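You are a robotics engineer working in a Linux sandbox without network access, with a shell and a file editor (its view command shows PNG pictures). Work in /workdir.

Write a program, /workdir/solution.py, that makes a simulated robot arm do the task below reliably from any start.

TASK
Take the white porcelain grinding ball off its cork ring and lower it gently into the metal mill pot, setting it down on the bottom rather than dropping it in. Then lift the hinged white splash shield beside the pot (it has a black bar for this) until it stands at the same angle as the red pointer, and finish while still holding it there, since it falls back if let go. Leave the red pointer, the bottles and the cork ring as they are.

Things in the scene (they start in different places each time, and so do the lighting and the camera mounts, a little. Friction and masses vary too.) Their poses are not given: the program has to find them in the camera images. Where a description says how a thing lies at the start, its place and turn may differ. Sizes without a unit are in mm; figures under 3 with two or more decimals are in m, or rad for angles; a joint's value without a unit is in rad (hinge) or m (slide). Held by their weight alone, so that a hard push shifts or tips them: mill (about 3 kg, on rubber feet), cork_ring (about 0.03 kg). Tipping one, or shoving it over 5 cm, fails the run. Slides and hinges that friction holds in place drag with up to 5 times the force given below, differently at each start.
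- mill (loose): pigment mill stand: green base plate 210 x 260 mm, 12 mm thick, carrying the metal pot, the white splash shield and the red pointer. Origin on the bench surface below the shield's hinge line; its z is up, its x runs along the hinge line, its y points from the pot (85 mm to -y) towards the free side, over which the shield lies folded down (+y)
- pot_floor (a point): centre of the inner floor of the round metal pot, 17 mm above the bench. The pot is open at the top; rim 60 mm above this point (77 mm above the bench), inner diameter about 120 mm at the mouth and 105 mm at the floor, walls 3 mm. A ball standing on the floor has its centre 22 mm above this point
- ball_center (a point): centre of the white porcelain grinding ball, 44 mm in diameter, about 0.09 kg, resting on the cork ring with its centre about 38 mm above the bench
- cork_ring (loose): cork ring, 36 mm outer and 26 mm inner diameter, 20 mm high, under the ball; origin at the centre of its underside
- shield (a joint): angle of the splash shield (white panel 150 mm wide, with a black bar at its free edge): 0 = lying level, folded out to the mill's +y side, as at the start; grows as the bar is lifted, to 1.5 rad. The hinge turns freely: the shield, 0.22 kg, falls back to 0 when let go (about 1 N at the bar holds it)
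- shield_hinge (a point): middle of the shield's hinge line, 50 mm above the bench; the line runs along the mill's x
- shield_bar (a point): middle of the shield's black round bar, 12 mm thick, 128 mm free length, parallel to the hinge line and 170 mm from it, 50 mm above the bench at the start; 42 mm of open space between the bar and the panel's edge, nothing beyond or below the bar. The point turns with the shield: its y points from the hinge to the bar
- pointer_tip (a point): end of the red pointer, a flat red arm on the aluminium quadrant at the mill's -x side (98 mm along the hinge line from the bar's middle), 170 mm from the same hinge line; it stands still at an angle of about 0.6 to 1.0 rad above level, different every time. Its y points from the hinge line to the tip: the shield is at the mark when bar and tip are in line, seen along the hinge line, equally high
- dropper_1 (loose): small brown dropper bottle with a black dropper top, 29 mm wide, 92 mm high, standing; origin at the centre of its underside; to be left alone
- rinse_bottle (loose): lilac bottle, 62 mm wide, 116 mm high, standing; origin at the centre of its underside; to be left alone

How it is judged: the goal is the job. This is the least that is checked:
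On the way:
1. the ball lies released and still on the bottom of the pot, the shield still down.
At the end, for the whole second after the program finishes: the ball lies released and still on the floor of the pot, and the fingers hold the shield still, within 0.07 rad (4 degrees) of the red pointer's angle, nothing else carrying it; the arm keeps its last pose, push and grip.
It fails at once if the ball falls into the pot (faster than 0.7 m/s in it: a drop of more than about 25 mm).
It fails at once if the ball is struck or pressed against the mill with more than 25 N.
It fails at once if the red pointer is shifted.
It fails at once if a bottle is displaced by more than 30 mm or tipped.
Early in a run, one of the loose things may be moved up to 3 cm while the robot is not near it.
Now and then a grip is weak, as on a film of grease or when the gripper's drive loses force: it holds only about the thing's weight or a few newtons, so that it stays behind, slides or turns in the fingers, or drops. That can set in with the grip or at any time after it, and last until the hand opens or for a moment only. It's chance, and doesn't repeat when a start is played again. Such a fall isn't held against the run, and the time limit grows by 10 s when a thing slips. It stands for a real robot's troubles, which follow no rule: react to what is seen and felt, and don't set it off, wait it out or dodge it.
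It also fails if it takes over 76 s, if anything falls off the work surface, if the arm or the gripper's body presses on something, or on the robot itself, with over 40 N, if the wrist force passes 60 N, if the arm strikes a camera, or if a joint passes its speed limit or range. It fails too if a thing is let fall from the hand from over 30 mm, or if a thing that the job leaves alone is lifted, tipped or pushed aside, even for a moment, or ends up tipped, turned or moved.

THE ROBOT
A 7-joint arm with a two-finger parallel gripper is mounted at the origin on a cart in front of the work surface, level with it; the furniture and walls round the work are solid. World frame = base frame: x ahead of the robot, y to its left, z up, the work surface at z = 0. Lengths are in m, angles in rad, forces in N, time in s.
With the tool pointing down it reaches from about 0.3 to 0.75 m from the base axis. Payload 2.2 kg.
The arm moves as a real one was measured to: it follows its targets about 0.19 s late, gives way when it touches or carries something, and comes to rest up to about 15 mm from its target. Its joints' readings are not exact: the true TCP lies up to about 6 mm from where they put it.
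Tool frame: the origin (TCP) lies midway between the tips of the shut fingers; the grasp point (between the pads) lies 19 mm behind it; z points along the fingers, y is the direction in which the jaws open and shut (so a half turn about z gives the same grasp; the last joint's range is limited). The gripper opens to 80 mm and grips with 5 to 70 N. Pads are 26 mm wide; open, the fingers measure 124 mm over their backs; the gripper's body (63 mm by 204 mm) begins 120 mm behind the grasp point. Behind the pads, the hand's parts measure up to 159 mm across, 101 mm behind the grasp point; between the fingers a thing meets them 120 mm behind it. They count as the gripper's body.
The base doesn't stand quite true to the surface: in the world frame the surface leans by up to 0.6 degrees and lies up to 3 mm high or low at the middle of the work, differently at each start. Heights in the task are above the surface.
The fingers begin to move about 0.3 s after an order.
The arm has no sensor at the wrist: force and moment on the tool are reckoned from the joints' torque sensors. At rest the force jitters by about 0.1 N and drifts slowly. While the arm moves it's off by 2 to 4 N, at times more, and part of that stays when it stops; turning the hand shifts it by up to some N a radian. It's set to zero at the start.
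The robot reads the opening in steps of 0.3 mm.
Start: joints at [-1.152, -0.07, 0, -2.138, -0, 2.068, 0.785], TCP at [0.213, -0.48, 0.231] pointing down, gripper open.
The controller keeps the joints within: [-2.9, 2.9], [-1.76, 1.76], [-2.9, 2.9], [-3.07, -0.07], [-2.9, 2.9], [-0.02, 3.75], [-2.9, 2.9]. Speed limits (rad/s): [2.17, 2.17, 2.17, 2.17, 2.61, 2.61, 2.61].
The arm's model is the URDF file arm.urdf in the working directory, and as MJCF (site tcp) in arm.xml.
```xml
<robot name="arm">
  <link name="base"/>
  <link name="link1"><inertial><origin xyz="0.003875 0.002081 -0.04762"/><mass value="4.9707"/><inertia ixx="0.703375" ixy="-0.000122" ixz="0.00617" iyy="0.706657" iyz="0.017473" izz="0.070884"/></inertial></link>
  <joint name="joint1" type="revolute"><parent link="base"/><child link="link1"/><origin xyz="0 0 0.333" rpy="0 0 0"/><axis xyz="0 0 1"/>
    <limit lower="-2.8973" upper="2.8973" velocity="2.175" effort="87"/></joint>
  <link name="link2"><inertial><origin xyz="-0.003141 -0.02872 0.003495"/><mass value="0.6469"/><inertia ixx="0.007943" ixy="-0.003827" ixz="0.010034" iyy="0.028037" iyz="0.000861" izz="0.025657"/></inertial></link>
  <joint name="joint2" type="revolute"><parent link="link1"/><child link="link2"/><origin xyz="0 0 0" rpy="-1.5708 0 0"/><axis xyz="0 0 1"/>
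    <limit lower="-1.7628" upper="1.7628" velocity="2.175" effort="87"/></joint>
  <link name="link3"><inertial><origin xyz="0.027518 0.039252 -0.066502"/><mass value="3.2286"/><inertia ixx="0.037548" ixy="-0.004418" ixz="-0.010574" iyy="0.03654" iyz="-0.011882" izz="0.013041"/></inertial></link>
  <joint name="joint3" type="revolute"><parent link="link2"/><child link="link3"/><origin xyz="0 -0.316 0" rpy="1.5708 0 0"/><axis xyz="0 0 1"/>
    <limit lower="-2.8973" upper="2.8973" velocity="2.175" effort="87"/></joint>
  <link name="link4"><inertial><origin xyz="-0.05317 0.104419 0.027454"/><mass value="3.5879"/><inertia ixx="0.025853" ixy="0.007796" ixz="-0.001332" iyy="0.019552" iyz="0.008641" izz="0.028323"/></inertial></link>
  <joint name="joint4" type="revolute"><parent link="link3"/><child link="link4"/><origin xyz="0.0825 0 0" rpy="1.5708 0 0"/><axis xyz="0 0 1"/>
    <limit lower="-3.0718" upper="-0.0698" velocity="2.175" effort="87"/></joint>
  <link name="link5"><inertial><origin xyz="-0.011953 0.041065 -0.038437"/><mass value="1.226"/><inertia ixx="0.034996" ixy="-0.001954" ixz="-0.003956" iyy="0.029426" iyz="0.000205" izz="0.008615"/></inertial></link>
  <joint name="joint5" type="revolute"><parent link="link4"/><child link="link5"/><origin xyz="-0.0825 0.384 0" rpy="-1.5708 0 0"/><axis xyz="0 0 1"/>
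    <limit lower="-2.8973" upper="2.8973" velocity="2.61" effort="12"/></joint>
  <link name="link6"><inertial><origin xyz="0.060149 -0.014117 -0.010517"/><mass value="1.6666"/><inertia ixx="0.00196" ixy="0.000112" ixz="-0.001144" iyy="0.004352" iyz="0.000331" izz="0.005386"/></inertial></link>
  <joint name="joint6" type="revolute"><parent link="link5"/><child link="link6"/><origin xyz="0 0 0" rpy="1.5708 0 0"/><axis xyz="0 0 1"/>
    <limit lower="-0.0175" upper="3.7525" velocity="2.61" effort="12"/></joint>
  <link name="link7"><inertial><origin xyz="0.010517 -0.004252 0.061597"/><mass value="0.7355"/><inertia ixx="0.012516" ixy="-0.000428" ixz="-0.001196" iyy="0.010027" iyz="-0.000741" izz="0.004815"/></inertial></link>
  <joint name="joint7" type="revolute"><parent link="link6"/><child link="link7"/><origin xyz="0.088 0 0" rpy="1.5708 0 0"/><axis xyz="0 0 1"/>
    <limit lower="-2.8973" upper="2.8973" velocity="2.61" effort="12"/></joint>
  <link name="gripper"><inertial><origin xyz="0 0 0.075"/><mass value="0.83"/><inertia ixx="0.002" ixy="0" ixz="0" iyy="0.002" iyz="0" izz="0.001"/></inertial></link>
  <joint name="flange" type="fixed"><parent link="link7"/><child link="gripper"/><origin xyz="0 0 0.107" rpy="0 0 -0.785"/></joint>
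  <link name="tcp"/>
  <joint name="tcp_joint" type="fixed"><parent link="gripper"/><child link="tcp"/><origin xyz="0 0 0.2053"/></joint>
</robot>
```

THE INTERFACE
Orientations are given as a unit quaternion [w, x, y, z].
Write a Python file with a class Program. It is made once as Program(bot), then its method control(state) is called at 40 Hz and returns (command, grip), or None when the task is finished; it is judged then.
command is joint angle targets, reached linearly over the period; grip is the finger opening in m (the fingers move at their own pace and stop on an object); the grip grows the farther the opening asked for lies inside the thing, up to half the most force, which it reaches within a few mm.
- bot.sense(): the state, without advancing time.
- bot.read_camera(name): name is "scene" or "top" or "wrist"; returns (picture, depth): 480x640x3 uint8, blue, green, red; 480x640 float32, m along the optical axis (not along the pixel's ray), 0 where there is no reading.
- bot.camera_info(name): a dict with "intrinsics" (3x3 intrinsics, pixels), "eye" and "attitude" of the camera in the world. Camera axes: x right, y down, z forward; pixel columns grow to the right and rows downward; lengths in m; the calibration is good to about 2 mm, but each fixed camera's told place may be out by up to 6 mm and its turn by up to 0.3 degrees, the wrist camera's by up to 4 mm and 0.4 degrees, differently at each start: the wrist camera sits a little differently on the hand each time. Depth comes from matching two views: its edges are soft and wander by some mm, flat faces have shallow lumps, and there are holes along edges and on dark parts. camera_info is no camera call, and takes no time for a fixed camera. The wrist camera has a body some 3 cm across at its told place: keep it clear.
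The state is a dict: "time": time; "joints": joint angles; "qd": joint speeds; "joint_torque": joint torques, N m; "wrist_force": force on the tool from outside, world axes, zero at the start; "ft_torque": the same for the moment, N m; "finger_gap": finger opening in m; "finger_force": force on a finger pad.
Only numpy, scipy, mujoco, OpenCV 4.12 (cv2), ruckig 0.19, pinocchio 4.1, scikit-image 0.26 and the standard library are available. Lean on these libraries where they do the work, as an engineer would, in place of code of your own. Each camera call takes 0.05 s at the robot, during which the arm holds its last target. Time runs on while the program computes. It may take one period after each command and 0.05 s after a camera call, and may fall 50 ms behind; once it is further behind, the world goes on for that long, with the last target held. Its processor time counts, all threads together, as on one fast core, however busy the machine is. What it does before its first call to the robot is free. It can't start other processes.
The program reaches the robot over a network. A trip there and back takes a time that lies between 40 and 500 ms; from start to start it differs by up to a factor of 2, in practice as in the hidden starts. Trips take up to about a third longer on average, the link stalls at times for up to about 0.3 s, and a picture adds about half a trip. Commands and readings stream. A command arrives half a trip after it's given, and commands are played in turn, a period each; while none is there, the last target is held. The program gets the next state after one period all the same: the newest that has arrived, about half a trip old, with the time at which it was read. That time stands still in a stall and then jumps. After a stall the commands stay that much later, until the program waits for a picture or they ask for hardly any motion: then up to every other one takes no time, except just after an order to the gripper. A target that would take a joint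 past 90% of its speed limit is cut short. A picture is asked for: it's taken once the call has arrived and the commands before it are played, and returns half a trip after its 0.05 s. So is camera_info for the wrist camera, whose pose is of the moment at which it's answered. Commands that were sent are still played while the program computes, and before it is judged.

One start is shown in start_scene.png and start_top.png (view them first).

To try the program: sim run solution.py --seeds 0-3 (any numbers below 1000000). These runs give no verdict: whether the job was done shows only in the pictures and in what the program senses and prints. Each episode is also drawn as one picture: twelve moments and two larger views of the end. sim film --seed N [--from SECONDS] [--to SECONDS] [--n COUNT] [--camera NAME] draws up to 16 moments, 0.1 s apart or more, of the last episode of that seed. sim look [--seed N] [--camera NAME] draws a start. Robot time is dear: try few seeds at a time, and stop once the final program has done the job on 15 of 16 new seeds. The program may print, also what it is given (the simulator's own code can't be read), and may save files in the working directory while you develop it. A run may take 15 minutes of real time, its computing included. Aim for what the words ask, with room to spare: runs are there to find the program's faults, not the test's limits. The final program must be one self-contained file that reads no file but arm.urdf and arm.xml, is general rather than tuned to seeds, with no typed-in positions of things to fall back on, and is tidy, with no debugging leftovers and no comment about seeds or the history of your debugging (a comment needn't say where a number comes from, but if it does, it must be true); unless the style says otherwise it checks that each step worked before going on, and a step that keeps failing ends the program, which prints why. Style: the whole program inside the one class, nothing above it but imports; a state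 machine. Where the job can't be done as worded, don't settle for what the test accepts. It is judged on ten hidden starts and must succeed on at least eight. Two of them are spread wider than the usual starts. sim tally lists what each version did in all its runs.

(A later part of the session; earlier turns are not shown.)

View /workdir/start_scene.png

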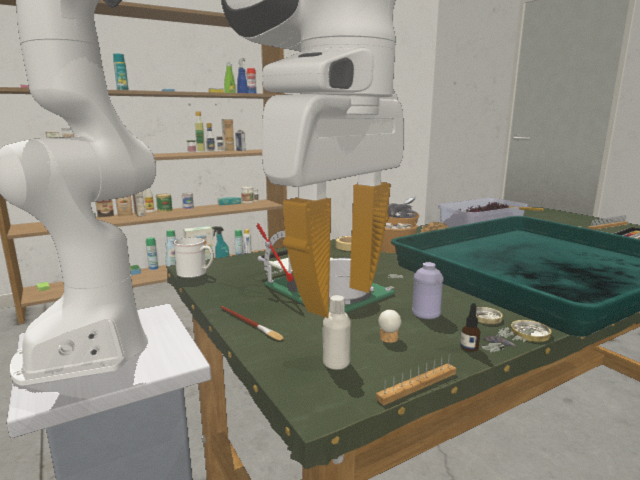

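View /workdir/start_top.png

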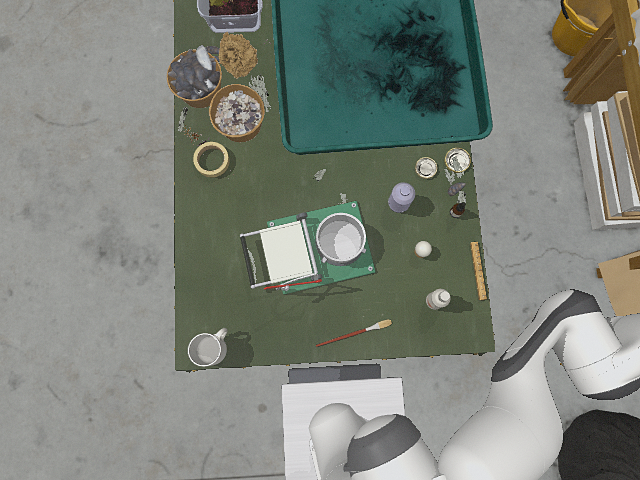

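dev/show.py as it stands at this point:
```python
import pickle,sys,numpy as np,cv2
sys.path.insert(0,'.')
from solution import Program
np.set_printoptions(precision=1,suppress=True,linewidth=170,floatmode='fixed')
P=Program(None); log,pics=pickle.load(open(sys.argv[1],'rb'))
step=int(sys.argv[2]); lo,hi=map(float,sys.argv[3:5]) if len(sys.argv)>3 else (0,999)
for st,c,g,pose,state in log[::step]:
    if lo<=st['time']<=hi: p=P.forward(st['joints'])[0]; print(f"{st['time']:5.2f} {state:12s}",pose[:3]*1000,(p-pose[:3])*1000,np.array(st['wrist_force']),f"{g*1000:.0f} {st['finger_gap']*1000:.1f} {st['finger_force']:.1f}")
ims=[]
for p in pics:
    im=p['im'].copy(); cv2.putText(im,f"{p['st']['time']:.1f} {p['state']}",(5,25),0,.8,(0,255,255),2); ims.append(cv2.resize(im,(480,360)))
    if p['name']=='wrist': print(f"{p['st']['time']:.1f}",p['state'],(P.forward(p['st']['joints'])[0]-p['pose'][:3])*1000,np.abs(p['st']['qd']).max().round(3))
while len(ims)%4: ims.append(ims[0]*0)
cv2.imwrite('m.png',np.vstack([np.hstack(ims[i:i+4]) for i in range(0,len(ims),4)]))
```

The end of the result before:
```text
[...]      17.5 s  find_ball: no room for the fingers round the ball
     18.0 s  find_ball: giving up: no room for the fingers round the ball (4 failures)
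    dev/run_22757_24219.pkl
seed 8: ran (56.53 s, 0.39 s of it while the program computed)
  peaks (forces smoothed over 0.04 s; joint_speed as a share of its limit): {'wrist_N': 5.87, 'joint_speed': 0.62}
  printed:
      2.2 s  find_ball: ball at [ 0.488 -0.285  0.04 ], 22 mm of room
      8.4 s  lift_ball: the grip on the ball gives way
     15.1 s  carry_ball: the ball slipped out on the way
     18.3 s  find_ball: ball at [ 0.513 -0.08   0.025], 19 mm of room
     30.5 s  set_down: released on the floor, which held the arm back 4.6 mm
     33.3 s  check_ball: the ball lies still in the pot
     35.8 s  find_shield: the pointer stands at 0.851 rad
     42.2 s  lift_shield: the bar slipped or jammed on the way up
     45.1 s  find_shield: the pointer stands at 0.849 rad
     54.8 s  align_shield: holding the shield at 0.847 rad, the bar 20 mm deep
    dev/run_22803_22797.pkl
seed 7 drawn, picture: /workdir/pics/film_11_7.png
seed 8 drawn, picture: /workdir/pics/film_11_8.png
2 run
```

```bash
cd /workdir; python3 dev/show.py dev/run_22757_24219.pkl 3 6 12; python3 dev/show.py dev/run_22803_22797.pkl 4 7 16 >/tmp/o; cp m.png w0.png;  python3 dev/show.py dev/run_22757_24219.pkl 300 >/dev/null; head -70 /tmp/o
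```

View /workdir/m.png

View /workdir/w0.png

```text
 6.22 grasp_ball   [ 459.1 -113.6   24.7] [0.2 0.7 0.1] [-1.2  1.9  0.6] 34 65.9 0.0
 6.28 grasp_ball   [ 459.1 -113.6   24.7] [0.2 0.7 0.1] [-1.1  2.0  0.9] 34 65.9 0.0
 6.37 grasp_ball   [ 459.1 -113.6   24.7] [0.2 0.7 0.1] [-1.2  2.0  0.8] 34 65.9 0.0
 6.43 grasp_ball   [ 459.1 -113.6   24.7] [0.2 0.7 0.1] [-1.3  1.9  1.0] 34 65.9 0.0
 6.52 grasp_ball   [ 459.1 -113.6   24.7] [0.2 0.7 0.1] [-1.2  1.8  1.1] 34 65.9 0.0
 6.59 grasp_ball   [ 459.1 -113.6   24.7] [0.2 0.7 0.1] [-1.1  1.9  1.0] 34 65.7 0.0
 6.67 grasp_ball   [ 459.1 -113.6   24.7] [0.2 0.7 0.1] [-1.0  2.0  1.2] 34 60.6 0.0
 6.74 grasp_ball   [ 459.1 -113.6   24.7] [0.2 0.7 0.1] [-0.9  1.8  1.1] 34 53.7 0.0
 6.82 grasp_ball   [ 459.1 -113.6   24.7] [0.2 0.7 0.1] [-0.9  2.0  1.3] 34 46.2 0.0
 6.89 grasp_ball   [ 459.1 -113.6   24.7] [0.2 0.7 0.1] [-0.7  1.7  1.3] 34 40.0 35.0
 6.97 grasp_ball   [ 459.1 -113.6   24.7] [0.2 0.7 0.1] [-1.0  1.6  1.5] 34 40.0 35.0
 7.04 lift_ball    [ 459.1 -113.6   24.7] [0.2 0.7 0.1] [-0.9  1.7  1.4] 34 40.0 35.0
 7.12 lift_ball    [ 459.1 -113.6   25.2] [ 0.2  0.7 -0.4] [-0.8  1.5  1.4] 34 40.0 35.0
 7.19 lift_ball    [ 459.1 -113.6   26.6] [ 0.2  0.7 -1.9] [-0.8  1.5  1.6] 34 40.0 35.0
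 7.27 lift_ball    [ 459.1 -113.6   28.6] [ 0.2  0.7 -3.7] [-0.9  1.6  0.5] 34 40.0 35.0
 7.33 lift_ball    [ 459.1 -113.6   30.4] [ 0.1  0.7 -4.9] [-0.4  1.8 -0.9] 34 40.0 35.0
 7.42 lift_ball    [ 459.1 -113.6   31.5] [-0.1  0.8 -4.4] [-1.5  2.1 -0.1] 34 40.0 35.0
 7.49 lift_ball    [ 459.1 -113.6   31.7] [-0.2  0.8 -2.8] [-1.4  1.1 -0.3] 34 40.0 35.0
 7.57 lift_ball    [ 459.1 -113.6   31.7] [-0.2  0.8 -1.1] [-1.4  0.4 -0.5] 34 40.0 35.0
 7.63 lift_ball    [ 459.1 -113.6   31.7] [-0.1  0.7 -0.4] [-0.7  0.7 -0.4] 34 40.0 35.0
 7.72 lift_ball    [ 459.1 -113.6   31.7] [-0.1  0.7 -0.3] [-0.7  1.1 -0.4] 34 40.0 35.0
 7.98 lift_ball    [ 459.1 -113.6   32.0] [-0.1  0.7 -0.6] [-0.6  1.0 -0.6] 34 40.0 35.0
 8.08 lift_ball    [ 459.1 -113.6   33.9] [-0.1  0.7 -2.6] [-0.6  1.0 -0.4] 34 40.0 35.0
 8.15 lift_ball    [ 459.1 -113.6   39.1] [-0.1  0.7 -7.7] [-0.8  1.2 -0.7] 34 40.0 35.0
 8.22 lift_ball    [ 459.1 -113.6   47.6] [ -0.1   0.7 -15.9] [-0.5  0.4 -1.5] 34 40.0 35.0
 8.31 lift_ball    [ 459.1 -113.6   58.2] [ -0.1   0.7 -24.3] [-1.5 -0.4 -1.5] 34 40.0 35.0
 8.38 lift_ball    [ 459.1 -113.6   69.5] [ -0.1   0.7 -30.7] [-0.6  0.4 -2.7] 34 40.0 35.0
 8.46 lift_ball    [ 459.1 -113.6   80.7] [  0.1   0.7 -31.9] [-1.3  0.4 -2.8] 34 40.0 35.0
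 8.53 lift_ball    [ 459.1 -113.6   91.6] [  0.4   0.6 -32.6] [-1.0  0.5 -0.9] 34 40.0 35.0
 8.60 lift_ball    [ 459.1 -113.6  100.7] [  0.6   0.5 -29.7] [-0.7 -0.4 -1.8] 34 40.0 35.0
 8.68 lift_ball    [ 459.1 -113.6  106.6] [  0.7   0.4 -22.6] [-2.2  1.1 -2.3] 34 40.6 20.7
 8.76 lift_ball    [ 459.1 -113.6  109.2] [  0.7   0.4 -14.3] [-1.6  0.1 -0.2] 34 42.7 1.3
 8.82 lift_ball    [ 459.1 -113.6  109.7] [ 0.6  0.4 -6.9] [-1.3  1.8 -2.6] 34 43.0 0.6
 8.91 put_back     [ 459.1 -113.6  109.6] [ 0.5  0.5 -0.9] [-0.7  1.0 -0.9] 34 43.3 0.5
 8.98 put_back     [ 459.1 -113.6  108.4] [0.3 0.5 1.9] [-1.0  1.8 -0.8] 34 43.3 0.5
 9.04 put_back     [ 459.1 -113.6  104.4] [0.3 0.5 5.9] [-1.4  2.1 -0.2] 34 43.3 0.0
 9.12 put_back     [ 459.1 -113.6   97.0] [ 0.4  0.5 13.4] [-1.3  2.0 -0.5] 34 43.3 0.0
 9.19 put_back     [ 459.1 -113.6   86.8] [ 0.7  0.4 23.0] [-1.3  2.1  0.6] 34 43.3 0.0
 9.27 put_back     [ 459.1 -113.6   75.7] [ 1.0  0.3 30.9] [-1.9  0.7  0.9] 34 43.3 0.0
 9.35 put_back     [ 459.1 -113.6   64.4] [ 1.1  0.3 33.8] [-1.9  0.7  1.3] 34 43.3 0.0
 9.43 put_back     [ 459.1 -113.6   53.3] [ 1.0  0.4 32.8] [-2.4  0.9  1.7] 34 43.3 0.0
 9.51 put_back     [ 459.1 -113.6   43.4] [ 0.9  0.4 30.7] [-1.5  1.7  0.8] 34 43.3 0.0
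 9.57 put_back     [ 459.1 -113.6   36.3] [ 0.9  0.4 27.4] [-1.5  2.0 -0.1] 34 43.3 0.0
 9.65 put_back     [ 459.1 -113.6   32.7] [ 0.9  0.4 19.8] [-2.0  0.1  1.6] 34 43.3 0.0
 9.73 put_back     [ 459.1 -113.6   31.7] [ 1.0  0.5 10.1] [-2.9 -0.4 -1.3] 34 43.3 0.0
 9.81 put_back     [ 459.1 -113.6   31.7] [1.0 0.5 3.8] [-1.3  0.4  0.1] 34 43.3 0.0
 9.88 put_back     [ 459.1 -113.6   31.4] [1.0 0.5 1.6] [-0.8  0.3  0.4] 34 43.3 0.0
 9.94 put_back     [ 459.1 -113.6   30.3] [1.0 0.5 2.6] [-0.6  0.9  1.5] 34 43.3 0.0
10.03 put_back     [ 459.1 -113.6   28.4] [1.2 0.4 4.5] [-0.5  1.0  1.5] 34 43.3 0.0
10.11 put_back     [ 459.1 -113.6   26.5] [1.1 0.5 6.2] [-1.1  1.3  1.5] 34 43.3 0.0
10.18 put_back     [ 459.1 -113.6   25.1] [1.0 0.5 6.6] [-1.7  0.5  0.1] 34 43.3 0.0
10.25 put_back     [ 459.1 -113.6   24.7] [1.0 0.5 5.5] [-1.5  1.2 -0.2] 34 43.3 0.0
10.31 put_back     [ 459.1 -113.6   24.7] [0.9 0.5 4.0] [-1.2  0.8  0.6] 34 43.3 0.0
10.41 put_back     [ 459.1 -113.6   24.7] [0.9 0.5 2.1] [-1.7  0.9 -0.0] 34 43.3 0.0
10.48 put_back     [ 459.1 -113.6   24.7] [0.8 0.5 1.9] [-1.7  1.6  0.5] 34 43.3 0.0
10.67 put_back     [ 459.1 -113.6   24.7] [0.9 0.5 1.9] [-1.3  1.6  0.3] 66 43.3 0.0
10.72 put_back     [ 459.1 -113.6   24.7] [0.9 0.5 1.9] [-1.4  1.5  0.4] 66 43.3 0.0
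10.81 put_back     [ 459.1 -113.6   24.7] [0.9 0.5 1.9] [-1.5  1.5  0.4] 66 43.3 0.0
10.89 put_back     [ 459.1 -113.6   24.7] [0.9 0.5 1.9] [-1.5  1.6  0.3] 66 43.3 0.0
10.96 put_back     [ 459.1 -113.6   24.7] [0.9 0.5 1.9] [-1.5  1.6  0.4] 66 43.3 0.0
11.04 put_back     [ 459.1 -113.6   24.7] [0.9 0.5 1.9] [-1.5  1.6  0.3] 66 43.3 0.0
11.11 put_back     [ 459.1 -113.6   24.7] [0.9 0.5 1.9] [-1.3  1.4  0.2] 66 45.9 0.0
11.18 put_back     [ 459.1 -113.6   24.7] [0.9 0.5 1.9] [-1.5  1.4  0.5] 66 52.3 0.0
11.27 put_back     [ 459.1 -113.6   24.7] [0.9 0.5 1.9] [-1.3  1.5  0.4] 66 60.6 0.0
11.34 grasp_ball   [ 459.1 -113.6   24.7] [0.9 0.5 1.9] [-1.1  1.5  0.5] 66 64.9 0.0
11.37 grasp_ball   [ 459.1 -113.6   24.7] [0.9 0.5 1.9] [-1.3  1.4  0.4] 66 65.4 0.0
11.37 grasp_ball   [ 459.1 -113.6   24.7] [0.9 0.5 1.9] [-1.3  1.4  0.4] 66 65.4 0.0
11.93 find_ball    [ 459.1 -113.6   25.1] [0.9 0.5 1.5] [-0.9  1.4  0.3] 80 65.9 0.0
11.93 find_ball    [ 459.1 -113.6   28.1] [ 0.9  0.5 -1.5] [-0.9  1.4  0.3] 80 65.9 0.0
2.6 find_ball [ 0.9 -0.0 -0.5] 0.001
4.8 grasp_ball [ 0.6  0.6 -0.8] 0.001
6.2 grasp_ball [0.2 0.7 0.1] 0.001
8.0 lift_ball [-0.1  0.7 -0.3] 0.001
11.9 grasp_ball [0.9 0.5 1.9] 0.001
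14.2 find_ball [-1.2  0.8  1.3] 0.002
15.5 recover_ball [-1.9  0.8  0.5] 0.001
16.8 find_ball [ 1.4 -0.3 -1.4] 0.002
17.5 find_ball [-0.0  0.4  0.7] 0.007
18.0 find_ball [0.0 0.4 0.6] 0.001
 7.01 lift_ball    [ 487.6 -283.2   30.7] [-0.2  1.0 -4.0] [ 2.9  1.4 -1.2] 34 40.0 35.0
 7.11 lift_ball    [ 487.6 -283.2   30.9] [-0.2  1.0 -1.9] [ 2.9  1.5 -1.5] 34 40.0 35.0
 7.21 lift_ball    [ 487.6 -283.2   30.9] [ 0.1  0.8 -0.4] [ 2.6  0.0 -1.5] 34 40.0 35.0
 7.31 lift_ball    [ 487.6 -283.2   30.9] [ 0.3  0.7 -0.2] [ 2.8  0.2 -2.0] 34 40.0 35.0
 7.59 lift_ball    [ 487.6 -283.2   31.6] [ 0.3  0.7 -0.8] [ 2.8 -0.2 -1.8] 34 40.0 35.0
 7.69 lift_ball    [ 487.6 -283.2   36.2] [ 0.3  0.7 -5.4] [ 2.7 -0.2 -1.8] 34 40.0 35.0
 7.79 lift_ball    [ 487.6 -283.2   46.8] [  0.3   0.7 -15.2] [ 2.7 -0.1 -2.6] 34 40.0 35.0
 7.89 lift_ball    [ 487.6 -283.2   61.2] [  0.3   0.7 -24.3] [ 3.3 -0.3 -2.8] 34 40.0 35.0
 7.98 lift_ball    [ 487.6 -283.2   76.2] [  0.5   0.6 -28.9] [ 3.0  0.8 -2.0] 34 40.0 35.0
 8.08 lift_ball    [ 487.6 -283.2   90.3] [  0.8   0.4 -27.6] [ 2.1 -1.1 -0.2] 34 40.0 35.0
 8.19 lift_ball    [ 487.6 -283.2   99.9] [  1.0   0.3 -20.2] [ 2.8 -0.4 -1.8] 34 40.0 35.0
 8.28 lift_ball    [ 487.6 -283.2  103.6] [  0.9   0.3 -10.9] [ 2.8  0.7 -1.6] 34 42.7 1.5
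 8.39 lift_ball    [ 487.6 -283.2  104.0] [ 0.8  0.4 -1.5] [ 3.4  0.2 -0.6] 34 43.3 0.5
 8.49 put_back     [ 487.6 -283.2  103.3] [0.6 0.5 1.4] [ 2.5  1.3 -0.8] 34 43.3 0.5
 8.59 put_back     [ 487.6 -283.2   98.7] [0.3 0.6 5.9] [ 2.1  0.3 -1.4] 34 43.3 0.5
 8.68 put_back     [ 487.6 -283.2   88.1] [ 0.3  0.7 16.4] [ 2.6  0.4 -0.3] 34 43.3 0.5
 8.78 put_back     [ 487.6 -283.2   73.7] [ 0.4  0.6 27.6] [2.2 0.6 0.7] 34 43.3 0.5
 8.88 put_back     [ 487.6 -283.2   58.7] [ 0.2  0.7 32.8] [ 3.2  1.1 -0.3] 34 43.3 0.5
 8.99 put_back     [ 487.6 -283.2   44.7] [-0.1  0.9 30.5] [ 3.9 -1.0 -0.1] 34 43.3 0.5
 9.09 put_back     [ 487.6 -283.2   35.0] [-0.3  1.0 24.3] [ 3.6  0.7 -0.3] 34 43.3 0.5
 9.18 put_back     [ 487.6 -283.2   31.3] [-0.3  1.0 14.6] [ 2.5 -0.3 -0.5] 34 43.3 0.5
 9.29 put_back     [ 487.6 -283.2   30.9] [-0.2  1.0  3.6] [ 2.4  1.4 -2.1] 34 43.3 0.5
 9.39 put_back     [ 487.6 -283.2   30.7] [-0.2  1.0  0.3] [ 2.8  1.1 -1.0] 34 43.3 0.5
 9.49 put_back     [ 487.6 -283.2   29.0] [-0.0  0.9  2.0] [ 1.5  1.6 -0.6] 34 43.3 0.5
 9.55 put_back     [ 487.6 -283.2   26.4] [0.0 0.9 4.6] [ 1.7  1.9 -1.1] 34 43.3 0.5
 9.69 put_back     [ 487.6 -283.2   24.4] [-0.1  0.9  5.5] [ 2.4  0.8 -0.2] 34 43.3 0.5
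 9.79 put_back     [ 487.6 -283.2   23.9] [-0.1  0.9  3.6] [ 2.9 -0.3  0.7] 34 43.3 0.5
 9.89 put_back     [ 487.6 -283.2   23.9] [-0.2  1.0  1.4] [ 2.8  0.9 -0.8] 34 43.3 0.5
 9.98 put_back     [ 487.6 -283.2   23.9] [0.0 0.9 1.1] [2.7 0.6 0.0] 34 43.3 0.5
10.17 put_back     [ 487.6 -283.2   23.9] [0.1 0.8 1.1] [ 2.0  0.9 -0.2] 66 43.3 0.5
10.28 put_back     [ 487.6 -283.2   23.9] [0.1 0.8 1.1] [2.0 0.8 0.0] 66 43.3 0.5
10.37 put_back     [ 487.6 -283.2   23.9] [0.1 0.8 1.1] [ 2.2  0.7 -0.2] 66 43.3 0.5
10.47 put_back     [ 487.6 -283.2   23.9] [0.1 0.8 1.1] [ 2.1  0.6 -0.2] 66 43.3 0.5
10.57 put_back     [ 487.6 -283.2   23.9] [0.1 0.8 1.1] [2.2 0.6 0.5] 66 46.7 0.0
10.67 put_back     [ 487.6 -283.2   23.9] [0.1 0.8 1.1] [2.2 0.8 0.6] 66 55.5 0.0
10.78 grasp_ball   [ 487.6 -283.2   23.9] [0.1 0.8 1.1] [2.7 0.7 0.5] 66 64.3 0.0
10.88 grasp_ball   [ 487.6 -283.2   23.9] [0.1 0.8 1.1] [2.9 0.4 0.4] 66 65.7 0.0
10.97 grasp_ball   [ 487.6 -283.2   23.9] [0.1 0.8 1.1] [2.6 0.2 0.5] 34 65.9 0.0
11.37 grasp_ball   [ 487.6 -283.2   23.9] [0.1 0.8 1.1] [2.6 0.7 0.1] 34 65.9 0.0
11.47 grasp_ball   [ 487.6 -283.2   23.9] [0.1 0.8 1.1] [2.4 0.8 0.2] 34 65.9 0.0
11.57 grasp_ball   [ 487.6 -283.2   23.9] [0.1 0.8 1.1] [2.6 0.6 0.3] 34 65.9 0.0
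11.67 grasp_ball   [ 487.6 -283.2   23.9] [0.1 0.9 1.1] [ 2.7  0.6 -0.0] 34 65.7 0.0
11.77 grasp_ball   [ 487.6 -283.2   23.9] [0.1 0.9 1.1] [2.5 0.6 0.1] 34 58.2 0.0
11.88 grasp_ball   [ 487.6 -283.2   23.9] [0.1 0.9 1.1] [2.7 0.5 0.1] 34 47.8 0.0
11.97 grasp_ball   [ 487.6 -283.2   23.9] [0.1 0.8 1.1] [2.5 0.3 0.2] 34 40.0 35.0
12.07 grasp_ball   [ 487.6 -283.2   23.9] [0.1 0.8 1.1] [2.4 0.3 0.0] 34 40.0 35.0
12.18 lift_ball    [ 487.6 -283.2   24.2] [0.1 0.9 0.8] [2.4 0.3 0.1] 34 40.0 35.0
12.27 lift_ball    [ 487.6 -283.2   25.9] [ 0.1  0.8 -0.9] [2.5 0.2 0.0] 34 40.0 35.0
12.36 lift_ball    [ 487.6 -283.2   28.5] [ 0.1  0.8 -3.4] [ 2.7  0.1 -0.3] 34 40.0 35.0
12.47 lift_ball    [ 487.6 -283.2   30.5] [-0.1  1.0 -4.3] [ 3.0  0.2 -1.2] 34 40.0 35.0
12.57 lift_ball    [ 487.6 -283.2   30.9] [-0.3  1.0 -2.7] [ 3.4  0.0 -1.6] 34 40.0 35.0
12.67 lift_ball    [ 487.6 -283.2   30.9] [-0.0  0.9 -0.7] [ 3.1  0.5 -0.8] 34 40.0 35.0
12.78 lift_ball    [ 487.6 -283.2   30.9] [ 0.3  0.7 -0.2] [ 3.9  0.2 -1.9] 34 40.0 35.0
13.04 lift_ball    [ 487.6 -283.2   31.2] [ 0.3  0.7 -0.5] [ 3.8  0.4 -2.1] 34 40.0 35.0
13.13 lift_ball    [ 487.6 -283.2   34.5] [ 0.3  0.7 -3.7] [ 3.6  0.4 -2.2] 34 40.0 35.0
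13.23 lift_ball    [ 487.6 -283.2   43.6] [  0.3   0.7 -12.6] [ 3.8  0.2 -2.9] 34 40.0 35.0
13.32 lift_ball    [ 487.6 -283.2   57.5] [  0.2   0.8 -24.1] [ 3.6  0.2 -2.7] 34 40.0 35.0
13.43 lift_ball    [ 487.6 -283.2   72.5] [  0.5   0.6 -30.9] [ 3.3  0.4 -2.2] 34 40.0 35.0
13.54 lift_ball    [ 487.6 -283.2   87.0] [  0.5   0.5 -32.1] [ 3.0  0.1 -3.1] 34 40.0 35.0
13.62 lift_ball    [ 487.6 -283.2   98.1] [  0.7   0.5 -30.9] [ 2.1  1.4 -0.1] 34 40.0 35.0
13.74 lift_ball    [ 487.6 -283.2  103.2] [  0.8   0.4 -18.7] [ 0.9  0.1 -1.3] 34 40.0 35.0
13.83 lift_ball    [ 487.6 -283.2  104.0] [ 0.8  0.4 -7.9] [ 4.0  1.1 -1.9] 34 40.0 35.0
13.93 carry_ball   [ 487.6 -282.8  104.0] [ 0.7 -0.0 -0.7] [ 3.1  1.6 -0.1] 34 40.0 35.0
14.02 carry_ball   [ 488.2 -277.9  104.0] [ 0.0 -4.9  0.6] [ 3.5  1.2 -2.0] 34 40.0 35.0
14.14 carry_ball   [ 489.7 -264.0  104.0] [ -1.6 -18.6   0.5] [ 3.0  0.7 -2.4] 34 40.0 35.0
14.23 carry_ball   [ 492.1 -242.0  104.0] [ -3.8 -38.5   0.3] [ 2.0 -0.3 -2.6] 34 40.0 35.0
14.34 carry_ball   [ 494.9 -217.2  104.0] [ -5.2 -51.6  -0.3] [ 3.7 -2.9 -1.0] 34 40.0 35.0
14.44 carry_ball   [ 497.6 -192.4  104.0] [ -5.6 -55.5  -0.7] [ 3.2 -0.0 -1.1] 34 40.0 35.0
14.54 carry_ball   [ 500.4 -167.5  104.0] [ -5.2 -54.4  -0.7] [ 2.7  1.0 -1.7] 34 40.0 35.0
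14.62 carry_ball   [ 503.1 -142.7  104.0] [ -5.4 -57.9  -0.6] [ 4.1 -0.4 -1.3] 34 44.9 0.0
```

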